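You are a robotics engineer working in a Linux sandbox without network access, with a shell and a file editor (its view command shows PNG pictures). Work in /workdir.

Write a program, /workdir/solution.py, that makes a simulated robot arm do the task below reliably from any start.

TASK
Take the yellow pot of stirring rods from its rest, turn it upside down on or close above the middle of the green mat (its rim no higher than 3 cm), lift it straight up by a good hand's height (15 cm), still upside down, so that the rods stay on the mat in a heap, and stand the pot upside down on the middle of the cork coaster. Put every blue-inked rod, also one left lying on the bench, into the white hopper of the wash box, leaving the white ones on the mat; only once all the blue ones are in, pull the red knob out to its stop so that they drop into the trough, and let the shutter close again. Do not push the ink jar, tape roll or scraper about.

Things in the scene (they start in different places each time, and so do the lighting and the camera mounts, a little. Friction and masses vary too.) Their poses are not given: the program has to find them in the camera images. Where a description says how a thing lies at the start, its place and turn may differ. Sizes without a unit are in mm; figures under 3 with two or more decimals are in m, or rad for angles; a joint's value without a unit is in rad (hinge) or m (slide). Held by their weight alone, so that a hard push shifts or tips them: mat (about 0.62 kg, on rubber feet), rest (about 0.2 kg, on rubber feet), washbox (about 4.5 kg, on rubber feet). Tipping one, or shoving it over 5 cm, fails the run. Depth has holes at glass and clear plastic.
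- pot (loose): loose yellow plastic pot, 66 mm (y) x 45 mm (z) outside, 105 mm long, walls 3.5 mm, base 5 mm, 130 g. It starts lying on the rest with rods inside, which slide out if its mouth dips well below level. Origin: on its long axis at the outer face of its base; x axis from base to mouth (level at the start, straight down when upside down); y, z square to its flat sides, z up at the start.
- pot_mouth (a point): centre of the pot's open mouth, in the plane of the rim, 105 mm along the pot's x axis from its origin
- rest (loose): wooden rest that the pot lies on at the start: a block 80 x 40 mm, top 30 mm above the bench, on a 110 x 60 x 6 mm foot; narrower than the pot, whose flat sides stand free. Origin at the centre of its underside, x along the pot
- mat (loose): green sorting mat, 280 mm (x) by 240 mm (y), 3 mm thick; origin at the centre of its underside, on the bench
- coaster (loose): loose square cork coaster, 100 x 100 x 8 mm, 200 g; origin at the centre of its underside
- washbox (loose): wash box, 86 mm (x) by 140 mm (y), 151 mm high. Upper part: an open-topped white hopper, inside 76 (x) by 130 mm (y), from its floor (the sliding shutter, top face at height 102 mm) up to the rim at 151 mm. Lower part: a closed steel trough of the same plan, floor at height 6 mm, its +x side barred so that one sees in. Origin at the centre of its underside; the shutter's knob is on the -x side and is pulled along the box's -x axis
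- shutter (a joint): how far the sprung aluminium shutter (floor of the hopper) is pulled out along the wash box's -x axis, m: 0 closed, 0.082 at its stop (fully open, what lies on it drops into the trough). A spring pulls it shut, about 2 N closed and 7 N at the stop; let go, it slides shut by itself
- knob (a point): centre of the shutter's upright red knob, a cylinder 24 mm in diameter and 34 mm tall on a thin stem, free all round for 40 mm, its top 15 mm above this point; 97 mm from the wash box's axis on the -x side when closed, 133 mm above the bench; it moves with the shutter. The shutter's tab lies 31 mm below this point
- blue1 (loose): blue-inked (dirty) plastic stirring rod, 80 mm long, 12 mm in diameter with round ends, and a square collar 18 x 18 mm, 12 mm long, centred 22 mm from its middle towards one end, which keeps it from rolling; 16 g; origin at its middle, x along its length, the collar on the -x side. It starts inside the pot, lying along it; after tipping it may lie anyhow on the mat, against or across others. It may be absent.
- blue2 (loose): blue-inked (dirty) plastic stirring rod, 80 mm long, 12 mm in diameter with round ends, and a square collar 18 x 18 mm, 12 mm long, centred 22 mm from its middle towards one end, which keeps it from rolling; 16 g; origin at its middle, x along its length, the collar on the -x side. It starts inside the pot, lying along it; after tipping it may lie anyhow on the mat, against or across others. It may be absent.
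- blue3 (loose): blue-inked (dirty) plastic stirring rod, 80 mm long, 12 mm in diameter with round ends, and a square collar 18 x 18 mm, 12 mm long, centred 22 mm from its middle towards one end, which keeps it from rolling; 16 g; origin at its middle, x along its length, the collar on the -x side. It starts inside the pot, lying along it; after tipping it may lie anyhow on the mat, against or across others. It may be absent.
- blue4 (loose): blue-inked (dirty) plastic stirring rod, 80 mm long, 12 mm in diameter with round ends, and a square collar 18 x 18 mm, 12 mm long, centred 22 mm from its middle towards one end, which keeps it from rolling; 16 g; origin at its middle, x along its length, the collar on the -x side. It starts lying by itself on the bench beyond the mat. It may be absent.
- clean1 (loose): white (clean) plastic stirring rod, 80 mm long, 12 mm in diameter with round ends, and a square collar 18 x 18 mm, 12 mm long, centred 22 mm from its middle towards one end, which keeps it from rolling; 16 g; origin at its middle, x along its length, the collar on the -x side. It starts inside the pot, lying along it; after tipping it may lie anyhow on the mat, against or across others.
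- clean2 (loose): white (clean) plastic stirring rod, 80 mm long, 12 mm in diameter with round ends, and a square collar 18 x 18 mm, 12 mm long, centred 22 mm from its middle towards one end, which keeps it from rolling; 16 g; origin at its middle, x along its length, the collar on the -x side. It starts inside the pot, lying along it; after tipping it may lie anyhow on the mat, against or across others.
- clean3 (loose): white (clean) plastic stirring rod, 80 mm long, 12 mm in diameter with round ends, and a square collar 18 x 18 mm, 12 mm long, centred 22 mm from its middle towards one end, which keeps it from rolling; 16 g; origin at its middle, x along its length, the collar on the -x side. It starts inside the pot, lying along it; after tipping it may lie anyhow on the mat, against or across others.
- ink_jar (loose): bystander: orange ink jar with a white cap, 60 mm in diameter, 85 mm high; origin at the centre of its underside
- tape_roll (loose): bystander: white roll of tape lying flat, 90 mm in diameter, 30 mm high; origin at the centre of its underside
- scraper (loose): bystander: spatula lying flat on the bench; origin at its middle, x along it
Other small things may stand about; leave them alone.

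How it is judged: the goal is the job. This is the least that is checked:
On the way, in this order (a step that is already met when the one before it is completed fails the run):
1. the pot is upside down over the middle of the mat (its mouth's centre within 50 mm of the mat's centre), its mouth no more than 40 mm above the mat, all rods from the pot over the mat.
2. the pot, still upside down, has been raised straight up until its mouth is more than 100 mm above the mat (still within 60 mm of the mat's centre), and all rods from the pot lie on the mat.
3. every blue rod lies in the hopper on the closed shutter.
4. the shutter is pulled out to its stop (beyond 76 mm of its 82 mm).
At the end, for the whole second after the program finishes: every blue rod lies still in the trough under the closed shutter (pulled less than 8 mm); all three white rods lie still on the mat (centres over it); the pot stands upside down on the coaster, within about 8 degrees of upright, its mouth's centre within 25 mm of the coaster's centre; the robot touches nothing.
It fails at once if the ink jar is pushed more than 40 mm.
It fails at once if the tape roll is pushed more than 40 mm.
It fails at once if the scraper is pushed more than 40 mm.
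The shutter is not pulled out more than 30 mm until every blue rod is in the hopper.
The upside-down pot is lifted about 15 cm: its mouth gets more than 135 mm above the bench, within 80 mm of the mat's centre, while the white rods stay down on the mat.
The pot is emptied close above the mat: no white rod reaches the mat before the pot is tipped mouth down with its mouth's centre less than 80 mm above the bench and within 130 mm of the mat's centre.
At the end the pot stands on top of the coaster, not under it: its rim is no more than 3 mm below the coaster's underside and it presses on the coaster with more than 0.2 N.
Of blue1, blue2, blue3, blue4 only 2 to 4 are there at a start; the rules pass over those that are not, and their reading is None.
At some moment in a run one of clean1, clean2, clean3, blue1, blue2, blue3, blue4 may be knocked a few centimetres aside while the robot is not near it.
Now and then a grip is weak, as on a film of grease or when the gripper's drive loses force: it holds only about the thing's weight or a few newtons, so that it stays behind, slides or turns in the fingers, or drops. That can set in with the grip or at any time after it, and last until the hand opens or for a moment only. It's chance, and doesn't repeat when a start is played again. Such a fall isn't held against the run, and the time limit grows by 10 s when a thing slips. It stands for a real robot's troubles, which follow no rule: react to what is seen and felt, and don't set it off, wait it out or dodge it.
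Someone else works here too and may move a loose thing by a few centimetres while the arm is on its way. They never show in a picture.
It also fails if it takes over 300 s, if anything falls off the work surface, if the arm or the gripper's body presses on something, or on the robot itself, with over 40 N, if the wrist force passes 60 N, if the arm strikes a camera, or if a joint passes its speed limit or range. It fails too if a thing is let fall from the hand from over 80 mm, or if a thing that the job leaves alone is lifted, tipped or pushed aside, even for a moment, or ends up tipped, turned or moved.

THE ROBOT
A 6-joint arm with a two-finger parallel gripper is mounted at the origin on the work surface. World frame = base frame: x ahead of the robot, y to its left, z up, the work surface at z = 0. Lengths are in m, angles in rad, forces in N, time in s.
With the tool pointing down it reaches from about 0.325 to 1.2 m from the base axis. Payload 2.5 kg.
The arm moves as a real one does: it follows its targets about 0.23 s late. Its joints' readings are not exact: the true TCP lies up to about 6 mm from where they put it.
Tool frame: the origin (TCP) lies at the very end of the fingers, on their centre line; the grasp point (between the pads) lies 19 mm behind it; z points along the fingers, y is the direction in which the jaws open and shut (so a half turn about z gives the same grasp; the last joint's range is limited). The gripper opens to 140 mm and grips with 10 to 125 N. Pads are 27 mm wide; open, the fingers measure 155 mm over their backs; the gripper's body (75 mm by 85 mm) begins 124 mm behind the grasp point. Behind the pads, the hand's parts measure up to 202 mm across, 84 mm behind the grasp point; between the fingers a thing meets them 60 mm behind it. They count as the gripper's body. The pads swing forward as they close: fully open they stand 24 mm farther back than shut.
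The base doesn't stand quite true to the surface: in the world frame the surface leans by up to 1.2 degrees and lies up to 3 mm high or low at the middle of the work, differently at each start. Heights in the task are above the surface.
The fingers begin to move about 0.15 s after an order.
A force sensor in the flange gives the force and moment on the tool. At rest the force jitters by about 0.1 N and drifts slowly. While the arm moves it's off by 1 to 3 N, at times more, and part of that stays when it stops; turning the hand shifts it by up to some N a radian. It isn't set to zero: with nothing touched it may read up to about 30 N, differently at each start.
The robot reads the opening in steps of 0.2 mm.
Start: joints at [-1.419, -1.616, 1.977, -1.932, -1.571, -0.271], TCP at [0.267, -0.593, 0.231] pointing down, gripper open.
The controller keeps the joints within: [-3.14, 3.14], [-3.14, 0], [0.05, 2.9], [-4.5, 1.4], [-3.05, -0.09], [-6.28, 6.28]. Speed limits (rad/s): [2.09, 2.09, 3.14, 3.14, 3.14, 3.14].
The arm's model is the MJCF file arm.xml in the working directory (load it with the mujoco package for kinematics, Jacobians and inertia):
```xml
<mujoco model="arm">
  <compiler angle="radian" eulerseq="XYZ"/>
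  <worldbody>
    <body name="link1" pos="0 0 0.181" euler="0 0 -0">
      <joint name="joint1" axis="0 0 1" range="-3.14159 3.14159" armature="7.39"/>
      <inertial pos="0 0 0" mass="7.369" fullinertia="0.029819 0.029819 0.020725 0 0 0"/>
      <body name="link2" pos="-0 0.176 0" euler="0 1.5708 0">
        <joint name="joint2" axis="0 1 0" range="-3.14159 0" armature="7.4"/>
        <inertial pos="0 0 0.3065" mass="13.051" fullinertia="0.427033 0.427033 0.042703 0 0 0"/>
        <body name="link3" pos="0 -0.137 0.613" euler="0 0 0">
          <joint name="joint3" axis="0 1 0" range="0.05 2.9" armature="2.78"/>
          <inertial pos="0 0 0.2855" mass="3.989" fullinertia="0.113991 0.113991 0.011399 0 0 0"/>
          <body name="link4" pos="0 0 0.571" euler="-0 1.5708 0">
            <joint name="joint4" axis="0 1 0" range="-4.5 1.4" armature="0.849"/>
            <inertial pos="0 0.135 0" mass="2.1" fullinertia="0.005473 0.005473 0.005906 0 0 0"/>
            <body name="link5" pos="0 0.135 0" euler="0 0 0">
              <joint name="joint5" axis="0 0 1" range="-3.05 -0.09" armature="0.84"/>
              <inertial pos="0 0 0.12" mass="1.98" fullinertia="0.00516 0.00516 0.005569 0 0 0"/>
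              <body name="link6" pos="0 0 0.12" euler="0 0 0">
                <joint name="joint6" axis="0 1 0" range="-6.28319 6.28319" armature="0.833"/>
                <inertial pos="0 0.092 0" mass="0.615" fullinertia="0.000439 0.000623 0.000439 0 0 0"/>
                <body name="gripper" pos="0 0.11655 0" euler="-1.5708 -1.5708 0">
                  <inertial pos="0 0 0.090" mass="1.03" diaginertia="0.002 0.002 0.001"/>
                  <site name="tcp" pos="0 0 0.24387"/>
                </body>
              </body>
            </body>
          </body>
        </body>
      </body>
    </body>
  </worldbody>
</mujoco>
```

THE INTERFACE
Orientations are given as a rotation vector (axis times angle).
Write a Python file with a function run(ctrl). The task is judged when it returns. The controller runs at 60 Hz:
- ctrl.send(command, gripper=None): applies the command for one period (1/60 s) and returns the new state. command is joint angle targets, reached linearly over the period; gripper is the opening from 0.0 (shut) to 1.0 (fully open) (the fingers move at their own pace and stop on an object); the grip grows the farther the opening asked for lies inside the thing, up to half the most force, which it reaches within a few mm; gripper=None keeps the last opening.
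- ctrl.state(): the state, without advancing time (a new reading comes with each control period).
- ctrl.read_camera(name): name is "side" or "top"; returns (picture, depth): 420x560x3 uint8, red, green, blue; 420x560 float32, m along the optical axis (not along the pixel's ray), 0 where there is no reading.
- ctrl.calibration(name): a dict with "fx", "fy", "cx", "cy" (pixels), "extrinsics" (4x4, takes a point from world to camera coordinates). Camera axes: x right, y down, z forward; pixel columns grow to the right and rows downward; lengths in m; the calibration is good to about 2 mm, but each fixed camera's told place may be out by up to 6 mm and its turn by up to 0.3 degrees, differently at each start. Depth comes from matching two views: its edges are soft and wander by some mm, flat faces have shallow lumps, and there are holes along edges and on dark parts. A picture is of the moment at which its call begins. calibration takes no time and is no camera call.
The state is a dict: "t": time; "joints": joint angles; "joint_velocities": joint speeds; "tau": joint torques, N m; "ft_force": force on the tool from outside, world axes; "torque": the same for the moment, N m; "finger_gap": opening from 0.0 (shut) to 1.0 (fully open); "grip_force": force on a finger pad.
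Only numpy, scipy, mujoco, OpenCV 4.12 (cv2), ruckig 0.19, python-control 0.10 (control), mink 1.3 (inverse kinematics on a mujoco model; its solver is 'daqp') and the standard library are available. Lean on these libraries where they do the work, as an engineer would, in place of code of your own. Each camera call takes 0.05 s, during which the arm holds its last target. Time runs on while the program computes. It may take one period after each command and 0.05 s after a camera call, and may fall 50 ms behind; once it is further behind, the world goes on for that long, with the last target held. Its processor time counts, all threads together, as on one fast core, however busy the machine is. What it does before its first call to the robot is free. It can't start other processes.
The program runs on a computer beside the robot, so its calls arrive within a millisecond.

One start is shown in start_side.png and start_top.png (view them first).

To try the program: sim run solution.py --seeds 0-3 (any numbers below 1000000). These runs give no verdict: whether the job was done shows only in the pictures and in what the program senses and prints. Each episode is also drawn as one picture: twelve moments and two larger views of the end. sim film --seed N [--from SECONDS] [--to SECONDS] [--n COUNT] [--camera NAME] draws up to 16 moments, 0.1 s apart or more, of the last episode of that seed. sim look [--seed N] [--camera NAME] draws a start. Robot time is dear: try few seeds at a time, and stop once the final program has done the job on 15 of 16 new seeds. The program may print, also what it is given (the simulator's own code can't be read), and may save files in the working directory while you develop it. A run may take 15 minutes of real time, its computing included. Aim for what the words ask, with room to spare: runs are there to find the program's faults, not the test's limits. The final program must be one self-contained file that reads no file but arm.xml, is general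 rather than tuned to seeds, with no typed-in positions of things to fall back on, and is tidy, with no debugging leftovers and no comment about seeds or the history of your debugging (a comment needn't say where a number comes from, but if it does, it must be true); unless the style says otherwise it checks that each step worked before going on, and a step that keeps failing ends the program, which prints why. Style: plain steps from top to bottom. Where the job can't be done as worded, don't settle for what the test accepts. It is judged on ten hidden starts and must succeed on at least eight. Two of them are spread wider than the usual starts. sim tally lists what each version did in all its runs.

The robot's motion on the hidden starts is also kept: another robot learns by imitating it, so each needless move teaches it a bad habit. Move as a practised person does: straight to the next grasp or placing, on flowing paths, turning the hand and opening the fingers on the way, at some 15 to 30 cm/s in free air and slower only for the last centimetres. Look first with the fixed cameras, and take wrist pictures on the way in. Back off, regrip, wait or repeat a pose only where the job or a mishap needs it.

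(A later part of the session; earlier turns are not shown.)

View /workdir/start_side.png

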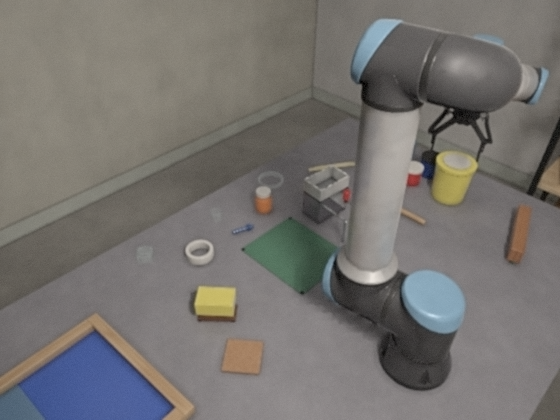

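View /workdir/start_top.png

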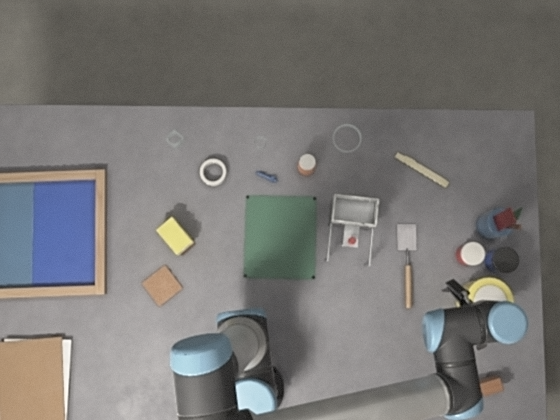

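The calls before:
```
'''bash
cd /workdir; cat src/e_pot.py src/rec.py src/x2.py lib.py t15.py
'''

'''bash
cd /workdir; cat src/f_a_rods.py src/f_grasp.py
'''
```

```text


# ---------------------------------------------------------------- the pot

POT_OPENING = 0.105
POT_GRASP = -0.0065  # the pot's centre of mass, from its middle towards the mouth
TIP_SPEED = 1.7


def ease(x):
    x = np.clip(x, 0, 1)
    return x * x * (3 - 2 * x)


def hand_for(hold, size, mouth, yaw, pitch):
    """The hand pose that puts the held pot's mouth at a place."""
    offset, tilt = hold
    return np.r_[mouth - turn(yaw, pitch) @ (offset + [size[0] / 2, 0, 0]), yaw, pitch + tilt]


def tipping(hold, size, mat, yaw, progress):
    """Hand pose on the way from a level pot (0) to one upside down over the mat's middle (1).

    The lower lip stays near the mat while the rods slide out, then rises and moves on over them,
    so that they neither scatter nor get wedged under the rim.
    """
    dip = 90 * progress
    lip = 0.008 + 0.020 * (1 - ease(dip / 33)) + 0.026 * ease((dip - 40) / 42)
    ahead = -0.068 + 0.058 * ease((dip - 36) / 50)
    mouth = np.r_[mat[:2], MAT_SIZE[2] + lip + size[2] / 2 * np.cos(np.radians(dip))] + ahead * heading(yaw)
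    return hand_for(hold, size, mouth, yaw, -np.radians(dip))


def room_for(scene, obstacles, hold, poses, gap):
    """Clearance of the hand and the held pot along some poses, counted up to 4 cm."""
    room, pot_box = 0.04, np.array([[hold[0] - scene.pot_size / 2, hold[0] + scene.pot_size / 2]])
    for pose in poses:
        room = min(room, clearance(obstacles, hand_axes(pose), pose[:3], hand_boxes(gap)),
                   clearance(obstacles, turn(pose[3], pose[4] - hold[1]), pose[:3], pot_box))
        scene.arm.keep_moving()
    return room


def plan_tipping(scene, hold, start):
    """The heading to tip the pot along, and its merit: room all round and little turning of the hand."""
    obstacles = scene.obstacles(scene.mat, 0.42, pot=False)[::2]
    best = (-np.inf, None)
    for change in sorted(np.radians(np.arange(-150, 151, 10)), key=abs):
        if best[0] > 0.04 - 0.008 * abs(change):
            break
        poses = [tipping(hold, scene.pot_size, scene.mat, start[3] + change, s) for s in (0, 0.25, 0.5, 0.75, 1)]
        scene.arm.keep_moving()
        path = scene.arm.joint_path([raised((start + poses[0]) / 2, 0.03), raised(poses[0], 0.02)] + poses)
        if path:
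            haste = (np.abs(np.diff(path[2:], axis=0)) / JOINT_SPEEDS).max() * TIP_SPEED / (np.pi / 8)
            merit = room_for(scene, obstacles, hold, poses, scene.pot_size[1]) - 0.008 * abs(change)
            merit -= 0.02 * max(haste - 0.9, 0)
            best = max(best, (merit, start[3] + change), key=lambda b: b[0])
    return best


def pot_grasp(pot, size, tilt):
    """Hand pose, and the hold it gives, for taking the pot across two flat sides with the hand tilted to it."""
    hand = np.r_[pot[:3] + POT_GRASP * turn(*pot[3:])[:, 0], pot[3], pot[4] + tilt]
    hand = along_fingers(hand, GRASP_BACK - 0.005 + tip_setback(size[1]))
    lowest = hand_shapes(hand, size[1])[0][:, 2].min()
    hand = raised(hand, max(0.0, 0.012 - lowest))
    return hand, ((pot[:3] - hand[:3]) @ turn(*pot[3:]), tilt)


def choose_pot_tilt(scene, full):
    """The hand turns a quarter turn with the pot; leaning it beforehand shares that out on both sides of upright."""
    lying = abs(scene.pot[4]) < 0.8
    tilts = [35, 28, 21, 14, 7] if lying else [90, 60, 120] if scene.pot[4] < 0 else [-55, -70, -85]
    obstacles, best = scene.obstacles(scene.pot, 0.4, pot=False), (-np.inf, None)
    obstacles = obstacles[np.linalg.norm(obstacles[:, :2] - scene.pot[:2], axis=1) > 0.075][::2]
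    for rank, tilt in enumerate(np.radians(tilts)):
        hand, hold = pot_grasp(scene.pot, scene.pot_size, tilt)
        if best[0] < 0.04 - 0.005 * rank and scene.arm.joint_path([raised(hand, 0.08), hand]):
            merit = clearance(obstacles, hand_axes(hand), hand[:3], hand_boxes(POT_OPENING)) + 0.02
            merit = min(merit, plan_tipping(scene, hold, hand)[0] if full and lying else 0.04)
            best = max(best, (merit - 0.005 * rank, tilt), key=lambda b: b[0])
    if best[1] is None:
        raise Failure("the pot is out of the arm's reach")
    return best[1]


def fit_pot(scene, views, pose, size, spread):
    return fit_patch(views, yellow, lambda p, _: pot_shape(p, size), pose, spread, scene.arm.keep_moving)


def shows_label(views, pot, end):
    """Whether the end of the pot (-1 base, 1 mouth) has the base's white label: 1 yes, -1 no, 0 not to be seen."""
    normal = end * turn(*pot[3:])[:, 0]
    centre = pot[:3] + POT_SIZE[0] / 2 * normal
    for view in views[::-1]:
        sight, pixel = view.camera.place - centre, view.camera.project(centre)
        if normal @ sight > 0.3 * np.linalg.norm(sight) and view.shows(pixel):
            colours = view.sample(pixel + np.dstack(np.mgrid[-2:3, -2:3])).reshape(-1, 3)
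            return 1 if (colours[:, 2] / colours[:, 0]).max() > 0.78 else -1
    return 0


def find_pot(scene, full):
    """Find the pot after a mishap, on whichever of its faces it has come to lie."""
    scene.step_aside(scene.pot[:3] + corners([0.16, 0.16, 0]))
    scene.arm.settle()
    views = scene.look(2)
    patches = [b for view in views for b in blobs(view, yellow, 0.05) if 0.03 < b[2][1] and b[2][0] < 0.19]
    if not patches:
        raise Failure("the pot is not to be seen")
    _, centre, _, yaw = min(patches, key=lambda b: np.linalg.norm(b[1] - scene.pot[:2]))
    yaw, on_edge = nearest_angle(yaw, scene.pot[3]), POT_SIZE[[0, 2, 1]]
    ways = [(POT_SIZE, 0.027, yaw, 0), (POT_SIZE, REST_TOP + 0.0225, yaw, 0), (on_edge, 0.037, yaw, 0)]
    ways += [(POT_SIZE, 0.056, yaw + change, -np.pi / 2) for change in (0, np.pi / 2)]
    fits = [fit_pot(scene, views, np.r_[centre, way[1:]], way[0], [0.02, 0.02, 0.003, 0.5, 0.05]) for way in ways]
    fit, (size, *_) = max(zip(fits, ways), key=lambda f: f[0].agreement)
    pot = fit.pose
    if abs(pot[4]) > 0.8:
        pot[3] = nearest_angle(pot[3], np.arctan2(pot[1], pot[0]))
        pot[4] = -np.pi / 2 if shows_label(views, np.r_[pot[:4], -np.pi / 2], -1) >= 0 else np.pi / 2
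    elif not full and shows_label(views, pot, -1) < shows_label(views, pot, 1):
        pot[3:] = nearest_angle(pot[3] + np.pi, 0, 2 * np.pi), -pot[4]
    scene.pot, scene.pot_size = pot, size


def check_hold(scene, views, most=0.026):
    """Make sure that the pot is still in the hand, and take note if it has slid or turned; returns how far it seems off."""
    def shifted(p, view):
        expected = scene.held_pot(view.pose)
        return np.r_[expected[:3] + turn(*expected[3:]) @ p[:3], expected[3], expected[4] + p[3]]

    fit = fit_patch(views, yellow, lambda p, view: pot_shape(shifted(p, view), scene.pot_size), np.zeros(4),
                    [0.006, 0.0015, 0.006, 0.15], scene.arm.keep_moving)
    log('hold', scene.arm.state['t'], fit, scene.arm.state['grip_force'])
    slid = np.linalg.norm(fit.pose[:3])
    if (slid > most and fit.gain > 110) or (fit.match < 0.6 and abs(fit.agreement) > 100):
        raise Slip("the pot is sliding out of the fingers")
    if fit.gain > 110 and (slid > 0.013 or abs(fit.pose[3]) > 0.15):
        hand, scene.pot = views[1].pose, shifted(fit.pose, views[1])
        scene.hold = (scene.pot[:3] - hand[:3]) @ turn(*scene.pot[3:]), hand[4] - scene.pot[4]
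        print(f"the pot has slid {1000 * slid:.0f} mm and turned {np.degrees(fit.pose[3]):.0f} degrees in the fingers")
    return min(slid, 0.013)


def take_pot(scene, full):
    arm = scene.arm
    arm.gap_order = POT_OPENING
    top = pot_shape(scene.pot, scene.pot_size)[:, 2].max()
    height = max(scene.tallest(arm.aim, scene.pot, 0.13) + 0.04, top + 0.05)
    far = np.linalg.norm(arm.aim[:2] - scene.pot[:2]) > 0.15
    if far:  # get going while the grasp is being chosen
        arm.go(raised(arm.aim, max(0.0, height - arm.aim[2])))
        arm.go(np.r_[scene.pot[:2], height, scene.pot[3], 0], overlap=0.3)
    tilt = choose_pot_tilt(scene, full)
    hand, _ = pot_grasp(scene.pot, scene.pot_size, tilt)
    hover = np.r_[hand[:2], top + 0.025, hand[3:]]
    if far:
        arm.go(hover, overlap=1.1)
        arm.run(0.35)
        scene.calibrate(scene.look(), 0.0)
    else:
        scene.travel(hover)
    arm.run()

    views = scene.look()
    scene.calibrate(views, 0.0005)
    fit = fit_pot(scene, views, scene.pot, scene.pot_size, [0.02, 0.02, 0.0005, 0.2, 0.002])
    log('pot', np.degrees(tilt), fit.pose - scene.pot, fit[1:], 'bias', arm.bias, np.sqrt(np.diag(scene.doubt)))
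    if fit.match < 0.7:
        raise Slip("the pot is not where it was")
    if np.abs((fit.pose - scene.pot) * [1, 1, 0, 0.08, 0]).max() > 0.007:
        scene.pot = fit.pose
    hand, hold = pot_grasp(scene.pot, scene.pot_size, tilt)
    arm.go(np.r_[hand[:2], arm.aim[2], hand[3:]])
    arm.go(hand, 0.15, overlap=0.3)
    arm.settle()
    # A light grip lets the pot give way if a rod gets under its rim.
    if not arm.grip(scene.pot_size[1] - 0.002) or arm.gap > scene.pot_size[1] + 0.008:
        raise Slip("the fingers did not close on the pot's sides")
    scene.hold = hold


def let_go_of_pot(scene):
    arm = scene.arm
    if scene.hold and arm.holding:
        scene.pot = scene.held_pot(arm.pose)
    scene.hold = None
    arm.grip(scene.pot_size[1] + 0.03)
    arm.go(along_fingers(arm.aim, -0.05), 0.2)


def tip_pot(scene):
    """Carry the pot level from its rest and turn it upside down close above the mat."""
    arm = scene.arm
    start = arm.aim
    arm.go(raised(start, 0.045), 0.1)
    arm.run(0.15)
    check_hold(scene, scene.look(), most=0.013)
    merit, yaw = plan_tipping(scene, scene.hold, start)
    if yaw is None:
        raise Failure("the mat is out of the arm's reach")
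    log('tip', merit, np.degrees(yaw), scene.mat)

    def path(progress):
        return tipping(scene.hold, scene.pot_size, scene.mat, yaw, progress)

    level = path(0)
    height = max(arm.aim[2], level[2] + scene.tallest(start, level, 0.08) - 0.01)
    arm.go(raised(arm.aim, height - arm.aim[2]), overlap=0.4)
    arm.go(np.r_[level[:2], height, level[3:]], 0.25, overlap=0.25)
    arm.go(level, 0.15, overlap=0.65)
    arm.run()
    views = scene.look()
    check_hold(scene, views)
    scene.mat = scene.track(views, scene.mat, green, MAT_SIZE)
    if np.abs(path(0) - arm.aim).max() > 1e-4:
        arm.go(path(0), 0.15)
    log('tipping at', arm.state['t'], scene.mat)
    arm.swing(path, np.pi / 2, TIP_SPEED, 7.0)
    check_hold(scene, scene.look())

    def upside_down(rim):
        return hand_for(scene.hold, scene.pot_size, np.r_[mouth, MAT_SIZE[2] + rim], yaw, steepest(scene.hold))

    mouth = scene.mat[:2] - 0.01 * heading(yaw)[:2]
    if abs(scene.held_pot(arm.aim)[4] + np.pi / 2) > 0.1:  # it gave way: turn on, clear of the rods
        arm.go(raised(arm.aim, 0.015), 0.1)
        arm.go(upside_down(0.048), 0.12, overlap=0.15)
        arm.settle()
    arm.go(upside_down(0.022), 0.02)
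    log('lowered', arm.feel_way(12.0), arm.pose[2] - upside_down(0)[2])


def steepest(hold):
    """The pot's pitch nearest to mouth down that keeps the hand from pointing upward."""
    return max(-np.pi / 2, -1.55 - hold[1])


def empty_pot(scene):
    """Tip the pot over the mat and lift it straight up off the rods."""
    for _ in range(4):
        try:
            take_pot(scene, full=True)
            if abs(scene.pot[4]) < 0.8:
                tip_pot(scene)
            scene.arm.go(raised(scene.arm.aim, 0.15), 0.12)
            scene.arm.run(0.15)
            return
        except Slip as why:
            print(f"{why}; taking the pot again")
            back_off_pot(scene, full=True)
    raise Failure("the pot could not be emptied")


def back_off_pot(scene, full):
    """After a slip: put the pot down if it is still in the fingers, let go and look for it."""
    scene.arm.stop()
    if scene.arm.holding:
        scene.arm.holding = False
        scene.arm.settle()
        scene.arm.go(raised(scene.arm.aim, -0.05), 0.02)
        scene.arm.feel_way(3.5)
        scene.pot = scene.held_pot(scene.arm.pose) if scene.hold else scene.pot
    let_go_of_pot(scene)
    scene.arm.go(raised(scene.arm.aim, 0.05), overlap=0.3)
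    find_pot(scene, full)


def set_pot_down(scene):
    """Set the held pot on the coaster: mouth down, or on its side if the hand cannot turn it that far."""
    arm = scene.arm
    pitch = steepest(scene.hold) if steepest(scene.hold) < -1.4 else 0.0

    def over_coaster(yaw, above):
        pot = np.r_[scene.coaster[:2], 0, yaw, pitch]
        pot[2] = COASTER_SIZE[2] + above - pot_shape(pot, scene.pot_size)[:, 2].min()
        return np.r_[pot[:3] - turn(yaw, pitch) @ scene.hold[0], yaw, pitch + scene.hold[1]]

    obstacles, best = scene.obstacles(scene.coaster, 0.42)[::2], (-np.inf, None)
    outward = nearest_angle(np.arctan2(*scene.coaster[1::-1]), arm.aim[3], 2 * np.pi)
    costs = {yaw: 0.004 * abs(yaw - arm.aim[3]) + 0.008 * max(abs(yaw - outward) - 0.6, 0)
             for yaw in arm.aim[3] + np.radians(np.arange(-225, 226, 15))}
    for yaw in sorted(costs, key=costs.get):
        down = over_coaster(yaw, 0)
        poses = [raised(down, 0.1), down, along_fingers(down, -0.05)]
        if best[0] < 0.03 - costs[yaw] and arm.joint_path(poses):
            room = min(room_for(scene, obstacles, scene.hold, poses, POT_OPENING), 0.03)
            best = max(best, (room - costs[yaw], yaw), key=lambda b: b[0])
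    merit, yaw = best
    log('stand', merit, np.degrees(yaw))
    if yaw is None:
        raise Failure("the coaster is out of the arm's reach")

    hover = over_coaster(yaw, 0.035)
    height = max(arm.aim[2], hover[2] + scene.tallest(arm.aim, hover, 0.1) + 0.02)
    arm.go(raised(arm.aim, height - arm.aim[2]), 0.15, overlap=0.1)
    arm.go(np.r_[hover[:2], height, hover[3:]], overlap=0.15)
    arm.go(hover, 0.22, overlap=0.7)
    arm.run()
    views = scene.look()
    doubt = check_hold(scene, views)
    scene.coaster = scene.track(views, scene.coaster, cork, COASTER_SIZE)
    pitch = pitch and steepest(scene.hold)
    arm.go(over_coaster(yaw, 0.035))
    arm.go(over_coaster(yaw, 0.006 + 0.7 * doubt), 0.1, overlap=0.2)
    arm.run(0.1)
    arm.go(over_coaster(yaw, -0.018), 0.018, overlap=0.1)
    touched = arm.feel_way()
    log('stood', touched, arm.pose[2] - over_coaster(yaw, 0)[2])
    let_go_of_pot(scene)


def pot_stands(scene, views):
    """Whether the pot is seen standing mouth down on the middle of the coaster."""
    fit = fit_pot(scene, views, scene.pot, scene.pot_size, [0.01, 0.01, 0.002, 0.1, 0.02])
    log('stands', fit, fit.pose[:2] - scene.coaster[:2], shows_label(views, fit.pose, -1))
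    scene.pot = fit.pose
    return (fit.match > 0.8 and fit.pose[4] < -1.3 and shows_label(views, fit.pose, -1) >= 0
            and np.linalg.norm(fit.pose[:2] - scene.coaster[:2]) < 0.018)


def stand_pot(scene):
    """Stand the empty pot upside down on the coaster."""
    for _ in range(5):
        try:
            if not scene.hold:
                take_pot(scene, full=False)
            set_pot_down(scene)
            scene.arm.go(raised(scene.arm.aim, 0.05), overlap=0.3)
            scene.arm.run(0.3)
            if pot_stands(scene, scene.look()):
                return
            print("the pot does not stand on the coaster; taking it again")
            find_pot(scene, full=False)
        except Slip as why:
            print(f"{why}; taking the pot again")
            back_off_pot(scene, full=False)
    raise Failure("the pot could not be stood on the coaster")

import pickle as _pk
class Rec:
    def __init__(s,c): s.c=c; s.log=[]; s.pics=[]; s.tag=''; s.keep=False; s.notes=[]
    def send(s,q,g=None):
        st=s.c.send(q,g); s.log.append((st,np.array(q),g)); return st
    def state(s): return s.c.state()
    def calibration(s,n): return s.c.calibration(n)
    def read_camera(s,n):
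        st=s.c.state(); p=s.c.read_camera(n); s.pics.append((n,s.tag,st,p[0],(np.minimum(p[1],6)*10000).astype(np.uint16) if (n=='top' and s.keep) or len(s.pics)<4 else np.zeros((1,1),np.uint16))); return p
    def save(s,name):
        cal={n:s.c.calibration(n) for n in ('top','side')}
        key='%d'%(abs(cal['top']['extrinsics'][0,0])*1e6)
        _pk.dump(dict(log=s.log,pics=s.pics[:78],cal=cal,notes=s.notes),open(f'/workdir/data/{name}_{key}.pkl','wb')); print('saved',name,key)

def job(ctrl):
    sc=Scene(ctrl); arm=sc.arm
    def snap(tag,n=1):
        ctrl.tag=tag; v=sc.look(n); ctrl.notes.append((tag,arm.state['t'],arm.pose,arm.gap,arm.bias,sc.mat,sc.washbox)); ctrl.tag=''; return v
    empty_pot(sc); stand_pot(sc)
    ctrl.keep=True; snap('heap',3); ctrl.keep=False
    sc.travel(np.r_[sc.washbox[:2],.19,sc.washbox[2]+np.pi/2,0]); arm.gap_order=.03; arm.settle(); ctrl.keep=True; v=snap('away',3)
    print(find_washbox(v,sc.washbox,.055,.2),sc.washbox)
def run(ctrl):
    np.set_printoptions(precision=4,suppress=True,linewidth=200,legacy='1.25')
    r=Rec(ctrl)
    try: job(r)
    finally: r.save('x6')
import pickle,time,glob,zlib,sys
exec(''.join(open(f).read() for f in sorted(glob.glob('/workdir/src/[a-g]_*.py'))))
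np.set_printoptions(precision=4,suppress=True,linewidth=200)
class Fake:
    def __init__(s,D): s.D=D; s.st=D['pics'][0][2]
    def calibration(s,n): return s.D['cal'][n]
    def state(s): return s.st
def load(f):
    b=open(f,'rb').read(); D=pickle.loads(b)
    D['pics']=[(n,tag,st,rgb,(d if d.size>1 else np.zeros((420,560),np.uint16)).astype(np.float32)/(10000 if d.dtype==np.uint16 else 1)) for n,tag,st,rgb,d in D['pics']]
    return D
def mean(P): 
    n=sum((p[4]>0).astype(np.float32) for p in P); return np.mean([p[3] for p in P],0).astype(np.float32), sum(p[4] for p in P)/np.maximum(n,1)
def setup(D):
    c=Fake(D); cams=[Camera(c,n) for n in ('top','side')]
    ex=[mean([p for p in D['pics'][:4] if p[0]==n]) for n in ('top','side')]
    fr=level_cameras(cams,ex); arm=Arm(c,*fr); top,side=[View(k,*e,arm) for k,e in zip(cams,ex)]
    mat=align_cameras(top,side,find_slab(top,green,MAT_SIZE,0,'mat'))
    return cams,arm,mat,[View(k,*e,arm) for k,e in zip(cams,ex)]
def crop(view,p,half=35,z=6,over=()):
    c=view.camera.project(p); o=np.round(c).astype(int)-half
    im=np.clip(view.rgb*125,0,255).astype(np.uint8)[...,::-1]
    im=cv2.warpAffine(im,np.array([[z,0,-(o[0]-.5)*z-.5],[0,z,-(o[1]-.5)*z-.5]]),(2*half*z,2*half*z),flags=cv2.INTER_CUBIC)
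    for pts,col in over:
        q=((view.camera.project(pts)-o+.5)*z-.5)
        cv2.polylines(im,[np.round(cv2.convexHull(q.astype(np.float32))*16).astype(np.int32)],True,col,1,cv2.LINE_AA,4)
    return im
def grid(ims,n,f='pics/a.png'):
    ims=list(ims)+[np.zeros_like(ims[0])]*(-len(ims)%n); cv2.imwrite(f,np.vstack([np.hstack(ims[i:i+n]) for i in range(0,len(ims),n)]))
def pads(pose,gap,L=.065):
    back=.1-np.sqrt(.01-(gap/2*.93)**2)
    return [(corners(np.array([.027,.0075,L]))+[0,s*(gap/2+.00375),-L/2-back])@hand_axes(pose).T+pose[:3] for s in (-1,1)]
class Replay:
    def __init__(s,D): s.D=D; s.st=D['pics'][0][2]; s.k=0
    def calibration(s,n): return s.D['cal'][n]
    def state(s): return s.st
    def read_camera(s,n): p=s.D['pics'][s.k]; s.k+=1; return p[3],p[4]
    def send(s,q,g): return s.st
def replay(f):
    D=load(f); sc=Scene(Replay(D)); sc.arm.keep_moving=lambda:None; return D,sc
def views_of(sc,P):
    V=[]
    for c in sc.cameras:
        Q=[p for p in P if p[0]==c.name]; sc.arm.state=Q[0][2]; V.append(View(c,*mean(Q),sc.arm))
    return V
def show_rods(V,rods,c,half=27,z=6):
    o=[]
    for v in V:
        im=crop(v,c,half,z); org=np.round(v.camera.project(c)).astype(int)-half; px=lambda p:tuple(np.round((v.camera.project(p)-org+.5)*z-.5).astype(int).tolist())
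        for r in rods:
            B=rod_balls(r.pose); col=(0,255,255) if r.colour else (0,0,255); cv2.line(im,px(B[0]),px(B[-1]),col,1,cv2.LINE_AA); cv2.circle(im,px(B[3]),4,col,1,cv2.LINE_AA)
            if v is V[0]:
                for b in B[[0,-1]]: cv2.putText(im,'%.0f'%(b[2]*1000),px(b),0,.4,col,1,cv2.LINE_AA)
        o.append(im)
    return o
from lib import *
ims=[]
for f in sorted(glob.glob('data/x6_*'))+sorted(glob.glob('data/x4_*')):
    D,sc=replay(f); sc.mat=D['notes'][0][5]; sc.pot=np.r_[sc.coaster[:2],.06,0,-1.57]
    for tag in ('heap','away'):
        V=views_of(sc,[p for p in D['pics'] if p[1]==tag]); t=time.process_time(); F=RodFinder(sc,V); t1=time.process_time(); rods=F.find([]); t2=time.process_time()
        g=[round(F.refine(r.colour,[r.pose],[o for o in rods if o is not r])[1]) for r in rods]
        print(f,tag,round(t1-t,2),round(t2-t1,2),'blue',[x for x,r in zip(g,rods) if r.colour],'white',[x for x,r in zip(g,rods) if not r.colour],'off',[r.pose[:2] for r in rods if not within_mat(sc.mat,r.pose)])
        ims+=show_rods(V,rods,np.r_[np.median([r.pose[:2] for r in rods],0),.01],25,7)
grid(ims[:20],4); grid(ims[20:],4,'pics/b.png')
```

```text


# ---------------------------------------------------------------- seeing the rods

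# A rod's pose is (x, y, z, yaw, pitch) of its middle, heading away from the collar. As an obstacle it is a row of balls.
Rod = collections.namedtuple("Rod", "colour pose")
WHITE, BLUE = 0, 1
BALLS_AT = np.linspace(-0.034, 0.034, 18)
BALL_RADII = np.where(np.abs(BALLS_AT - COLLAR_AT) < 0.005, 0.010, ROD_RADIUS)
ROD_BLUR = (0.6, 1.25)  # pixels: brightness is sharper than colour
ROD_STEPS = np.array([0.001, 0.001, 0.001, 0.03, 0.03])


def rod_axes(poses):
    yaw, pitch = poses[..., 3], poses[..., 4]
    return np.stack([np.cos(yaw) * np.cos(pitch), np.sin(yaw) * np.cos(pitch), np.sin(pitch)], axis=-1)


def rod_balls(poses):
    return poses[..., None, :3] + BALLS_AT[:, None] * rod_axes(poses)[..., None, :]


def within_mat(mat, points, margin=0.0):
    return (np.abs((points[..., :2] - mat[:2]) @ turn(mat[2])[:2, :2]) < MAT_SIZE[:2] / 2 - margin).all(-1)


def floor_under(mat, points):
    return MAT_SIZE[2] * within_mat(mat, points)


def spread_out(values, mask, default):
    """Smooth field through the values under a mask."""
    small = [cv2.GaussianBlur(cv2.resize(a.astype(np.float32), None, fx=0.25, fy=0.25, interpolation=cv2.INTER_AREA),
                              (0, 0), 2.2) for a in (values * mask, mask)]
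    return cv2.resize((small[0] + 0.003 * default) / (small[1] + 0.003), values.shape[::-1])


class RodView:
    """A view unmixed into how much of each pixel is white rod and how much blue rod."""

    def __init__(self, scene, view):
        self.camera = camera = view.camera
        r, g, b = cv2.split(view.rgb)
        mat, area, others = (np.zeros(r.shape, np.uint8) for _ in range(3))
        view.cover(mat, [slab(MAT_SIZE - [0.016, 0.016, 0])(scene.mat)])
        view.cover(area, [block((0.2, -0.56, 0), (0.92, 0.5, 0))])
        view.cover(others, scene.known_shapes(view))
        self.free = ((view.hidden | cv2.dilate(others, np.ones((3, 3)))) == 0) & (area > 0)

        plain_mat = cv2.erode((self.free & (mat > 0) & (green(r, g, b) > 1.2)).astype(np.uint8), np.ones((3, 3))) > 0
        mat_r, mat_g, mat_b = np.median(view.rgb[plain_mat], axis=0) if plain_mat.sum() > 50 else (0.6, 0.9, 0.75)
        blueness = b - g + (mat_g - mat_b) / (mat_g - mat_r) * (g - r)  # nil on the mat and on anything grey
        plain_bench = self.free & (mat == 0) & (np.abs(r - g) < 0.08) & (np.abs(blueness) < 0.04) & (r > 0.4)
        shade = np.where(mat, spread_out(g / mat_g, plain_mat, 1.0), spread_out(r, plain_bench, 1.0))
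        ground = np.where(mat, mat_r + 0.07, 1.12)
        blueness = cv2.GaussianBlur(blueness / shade, (0, 0), 0.6) * self.free
        full_blue = max(np.partition(blueness.ravel(), -25)[-25] / 0.88, 0.13)
        blueness = np.clip(blueness / full_blue, 0, 1.1)
        whiteness = np.clip((r / shade - ground) / (1.4 - ground), 0, 1) * np.clip(2.5 - 3 * blueness, 0, 1)
        self.maps = np.array([whiteness * self.free, blueness], np.float32)

    def draw(self, poses, pixels):
        """How much of each pixel is covered by a rod in each of these poses, and its distance from the camera there."""
        ends = rod_balls(poses)[:, [0, -1]]
        first, last = np.moveaxis(self.camera.project(ends).astype(np.float32), 1, 0)
        ranges = ((ends - self.camera.place) @ self.camera.axes[:, 2]).astype(np.float32)
        scale = (self.camera.focal[0] / ranges[:, :1, None]).astype(np.float32)
        length = np.linalg.norm(last - first, axis=1)[:, None, None] + 1e-6
        du, dv = (last - first).T[..., None, None] / length
        u, v = pixels[0] - first[:, :1, None], pixels[1] - first[:, 1:, None]
        along, across = u * du + v * dv, np.abs(v * du - u * dv)
        nearest = np.clip(along, 0, length)
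        shaft = np.hypot(along - nearest, across) - ROD_RADIUS * scale
        collar_half = 0.006 * scale * np.float32(1.0) + 0.2
        collar = np.maximum(np.abs(along - length * np.float32((COLLAR_AT + 0.034) / 0.068)) - collar_half, across - 0.0098 * scale)
        distance = ranges[:, :1, None] + (ranges[:, 1:, None] - ranges[:, :1, None]) * nearest / length
        return np.clip(0.5 - np.minimum(shaft, collar), 0, 1), distance

    def layers(self, rods, pixels):
        """Cover and distance of the nearest rod of each colour."""
        shape = (2, pixels[1].size, pixels[0].size)
        covers, distances = np.zeros(shape, np.float32), np.full(shape, 3.0, np.float32)
        if rods:
            for rod, cover, distance in zip(rods, *self.draw(np.array([rod.pose for rod in rods]), pixels)):
                covers[rod.colour] += cover
                distances[rod.colour] = np.where(cover > 0, np.minimum(distances[rod.colour], distance), distances[rod.colour])
        return covers, distances

    def comparer(self, rods, around, margin=7):
        """A function that gives the differences from the picture near `around` when one more rod joins `rods`."""
        ends = self.camera.project(around)
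        low = np.clip(ends.min(0) - margin, 0, (550, 410)).astype(int)
        high = np.clip(ends.max(0) + margin + 1, low + 5, (560, 420)).astype(int)
        pixels = np.arange(low[0], high[0], dtype=np.float32), np.arange(low[1], high[1], dtype=np.float32)[:, None]
        window = np.s_[low[1]:high[1], low[0]:high[0]]
        maps, free = self.maps[:, window[0], window[1]], self.free[window]
        covers, distances = self.layers(rods, pixels)
        blurs = [[gaussian_filter1d(np.eye(n, dtype=np.float32), s, mode="nearest") for n in free.shape] for s in ROD_BLUR]

        def differences(colour, poses):
            cover, distance = [list(layer) for layer in (covers, distances)]
            own_cover, own_distance = self.draw(poses, pixels)
            cover[colour] = cover[colour] + own_cover
            distance[colour] = np.where(own_cover > 0, np.minimum(distance[colour], own_distance), distance[colour])
            white, blue = np.minimum(cover[WHITE], 1), np.minimum(cover[BLUE], 1)
            blue_in_front = np.clip(0.5 + (distance[WHITE] - distance[BLUE]) / 0.008, 0, 1)
            seen = white * (1 - blue * blue_in_front), blue * (1 - white * (1 - blue_in_front))
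            return np.stack([(rows.T @ image @ columns - target) * free
                             for image, target, (rows, columns) in zip(seen, maps, blurs)], axis=1)

        return differences


class RodFinder:
    """Finds the poses for which the rods, drawn into the views, look most like the pictures."""

    def __init__(self, scene, views):
        self.scene, self.between = scene, scene.arm.keep_moving
        self.views = []
        for view in views:
            self.views.append(RodView(scene, view))
            self.between()

    def lying(self, x, y, yaw, collar_up=0.0, tip_up=0.0):
        collar, tip = 0.010 + collar_up, ROD_RADIUS + tip_up
        z = floor_under(self.scene.mat, np.array([x, y])) + (collar + tip) / 2
        return np.array([x, y, z, yaw, np.arcsin((tip - collar) / 0.068)])

    def refine(self, colour, starts, others, tries=2):
        """Best pose of one rod among the others, from several starts, and by how much it improves the drawing."""
        starts = np.array(starts)
        around = rod_balls(starts).reshape(-1, 3)
        comparers = [view.comparer(others, around) for view in self.views]
        near = [rod_balls(o.pose)[::2] for o in others if np.linalg.norm(o.pose[:2] - starts[0, :2]) < 0.09]
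        near = np.concatenate(near + [[3 * UP]])
        floor = floor_under(self.scene.mat, starts[0])

        def errors(poses):
            self.between()
            balls = rod_balls(poses)
            above = balls[:, [3, -1], 2] - floor - [0.009, ROD_RADIUS]
            apart = np.sqrt(((balls[:, ::2, None] - near) ** 2).sum(3).min(2))
            physics = [np.minimum(above, 0) / 0.0007, np.maximum(above, 0) / 0.012, np.maximum(0.012 - apart, 0) / 0.004]
            return np.concatenate([compare(colour, poses).reshape(len(poses), -1) for compare in comparers] + physics, axis=1)

        def cost(poses):
            return (errors(poses) ** 2).sum(1)

        best = (np.inf, None)
        for pose in starts[np.argsort(cost(starts))[:tries]]:
            for _ in range(6):
                error = errors(pose + np.r_[[np.zeros(5)], np.diag(ROD_STEPS)])
                slopes = error[1:] - error[0]
                step = -np.linalg.solve(slopes @ slopes.T + 0.02 * np.eye(5), slopes @ error[0])
                trials = pose + np.outer([0, 0.6, 1.4], np.clip(step, -4, 4) * ROD_STEPS)
                costs = cost(trials)
                pose = trials[costs.argmin()]
                if costs[0] - costs.min() < 0.15:
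                    break
            best = min(best, (costs.min(), pose), key=lambda b: b[0])
        absent = sum((compare(colour, starts[:1] + [0.4, 0, 0, 0, 0]) ** 2).sum() for compare in comparers)
        return best[1], absent - best[0]

    def stances(self, pose):
        """The ways in which a rod may lie along the same line: either way round, flat or propped on others."""
        return [self.lying(*pose[:2], pose[3] + flip, *ups) for flip in (0, np.pi)
                for ups in ((0, 0), (0.014, 0), (0, 0.013), (0.014, 0.012))]

    def candidates(self, colour, rods):
        """Lines in the top view along which there is much of a colour that the rods do not explain."""
        view = self.views[0]
        missing = view.maps[colour].copy()
        bare = np.clip(1 - view.maps[1 - colour], 0, 1) * view.free
        for rod in rods:
            (u, v), (rows, columns) = view.camera.project(rod.pose[:3]).astype(int), missing.shape
            window = np.s_[max(v - 20, 0):min(v + 20, rows), max(u - 20, 0):min(u + 20, columns)]
            pixels = np.arange(columns, dtype=np.float32)[window[1]], np.arange(rows, dtype=np.float32)[window[0], None]
            if rod.colour == colour and missing[window].size:
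                cover = cv2.GaussianBlur(view.draw(rod.pose[None], pixels)[0][0], (0, 0), ROD_BLUR[colour])
                missing[window] -= cover
                bare[window] *= 1 - cover
        votes = cv2.GaussianBlur(np.clip(missing, -0.2, 1) - 0.22 * bare, (0, 0), 0.8)
        seeds = np.argwhere(cv2.dilate(votes, np.ones((9, 9)))[::2, ::2] > 0.15)[:, ::-1] * 2.0
        if not len(seeds):
            return []
        seeds = seeds[::1 + len(seeds) // 900]
        yaws = np.arange(0, np.pi, np.pi / 20)
        lines = np.einsum("ij,yj,s->ysi", view.camera.slope(np.r_[self.scene.mat[:2], 0.01]),
                          np.array([heading(yaw) for yaw in yaws]), np.linspace(-0.036, 0.036, 10))
        scores = cv2.remap(votes, (seeds[:, None] + lines.reshape(-1, 2)).astype(np.float32), None, cv2.INTER_LINEAR)
        scores = scores.reshape(len(seeds), len(yaws), -1).mean(2)
        found = []
        for _ in range(2):
            seed, turn_index = np.unravel_index(scores.argmax(), scores.shape)
            if scores[seed, turn_index] > 0.02:
                found.append(np.r_[view.camera.at_height(seeds[seed], 0.014), yaws[turn_index]])
            scores[np.linalg.norm(seeds - seeds[seed], axis=1) < 3.5] = -1
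        return found

    def add_rods(self, rods):
        for colour, most in ((BLUE, 4), (WHITE, 3)):
            while sum(rod.colour == colour for rod in rods) < most:
                fits = [self.refine(colour, self.stances(line), rods, 1) for line in self.candidates(colour, rods)]
                pose, gain = max(fits, key=lambda fit: fit[1], default=(None, 0))
                if gain < ENOUGH[colour]:
                    break
                rods.append(Rod(colour, pose))

    def find(self, known):
        """The rods on the mat and the bench, starting from where they were known to be."""
        rods = list(known)
        for thorough in (False, True, True):
            for rod in list(rods):
                others = [other for other in rods if other is not rod]
                starts = [rod.pose] + (self.stances(rod.pose) if thorough else [])
                pose, gain = self.refine(rod.colour, starts, others, 1 + thorough)
                rods = others + [Rod(rod.colour, pose)] * int(gain >= ENOUGH[rod.colour])
            self.add_rods(rods)
        return rods


ENOUGH = (5.0, 9.0)  # least improvement of the drawing that counts as a white or a blue rod


# ---------------------------------------------------------------- choosing a grasp on a rod

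PAD_HALF, PAD_THICKNESS = 0.0135, 0.0075

Grasp = collections.namedtuple("Grasp", "merit rod land pose opening along")


def lies_under(rod, other):
    offsets = rod_balls(other)[:, None] - rod_balls(rod)
    return ((np.hypot(offsets[..., 0], offsets[..., 1]) < 0.010) & (offsets[..., 2] > 0.005)).any()


def rod_grasps(index, rods, floor):
    """Ways to take one rod, with the fingers coming straight down, or down beyond its end and then along it."""
    rod, others = rods[index], [other for k, other in enumerate(rods) if k != index]
    axes = turn(rod[3])
    balls = (np.concatenate([rod_balls(other) for other in others] + [[UP]]) - [*rod[:2], 0]) @ axes
    radii = np.r_[np.tile(BALL_RADII, len(others)), 0.0]
    balls[-1] = 1.0
    covered = sum(lies_under(rod, other) for other in others)
    spares = np.arange(0.001, 0.0091, 0.001)

    def fingers(along, tip, half):
        """Room for the two fingers, and how far from the rod each goes to have it."""
        lengthwise = np.maximum(np.abs(balls[:, 0] - along) - PAD_HALF, 0)
        below = np.maximum(tip - balls[:, 2], 0)
        rooms, places = [], []
        for side in (1, -1):
            sideways = np.maximum(side * balls[:, 1] - (half + spares[:, None] + PAD_THICKNESS), -side * balls[:, 1])
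            room = (np.sqrt(lengthwise ** 2 + np.maximum(sideways, 0) ** 2 + below ** 2) - radii).min(1)
            room = np.minimum(room, spares)
            rooms.append(room.max())
            places.append(half + spares[room.argmax()])
        return min(rooms), places

    def hand(along, tip, places):
        return np.r_[rod[:2] + (axes @ [along, (places[0] - places[1]) / 2, 0])[:2], tip, rod[3], 0]

    grasps = []
    for along in np.arange(-0.044, 0.0441, 0.004):
        height = rod[2] + np.clip(along, -0.034, 0.034) * np.tan(rod[4])
        half = 0.010 if abs(along - COLLAR_AT) < PAD_HALF + 0.009 else ROD_RADIUS
        tip = max(height - 0.006, floor + 0.002)
        room, places = fingers(along, max(height - 0.003, tip), half)
        merit = min(room, 0.006) - 0.03 * abs(along - 0.004) - 0.15 * max(abs(along) - 0.034, 0) - 0.003 * covered
        grasps.append(Grasp(merit, index, hand(along, tip, places), hand(along, tip, places), sum(places), along))
    for along in (0.032, -0.030):
        half = ROD_RADIUS if along > 0 else 0.010
        tip = max(rod[2] + along * np.tan(rod[4]) - 0.007, floor + 0.002)
        places = [half + 0.003] * 2
        across_the_way = (np.sign(along) * balls[:, 0] > 0.03) & (np.abs(balls[:, 1]) < 0.007) & (balls[:, 2] > tip)
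        for run_up in np.arange(0.008, 0.06, 0.004):
            start = along + np.sign(along) * run_up
            if (across_the_way & (np.abs(balls[:, 0]) < abs(start) + PAD_HALF)).any():
                break
            if fingers(start, tip, half)[0] > 0.0029:
                merit = 0.001 - 0.02 * run_up - 0.001 * (along < 0) - 0.003 * covered
                grasps.append(Grasp(merit, index, hand(start, tip, places), hand(along, tip, places), sum(places), along))
                break
    return grasps
```

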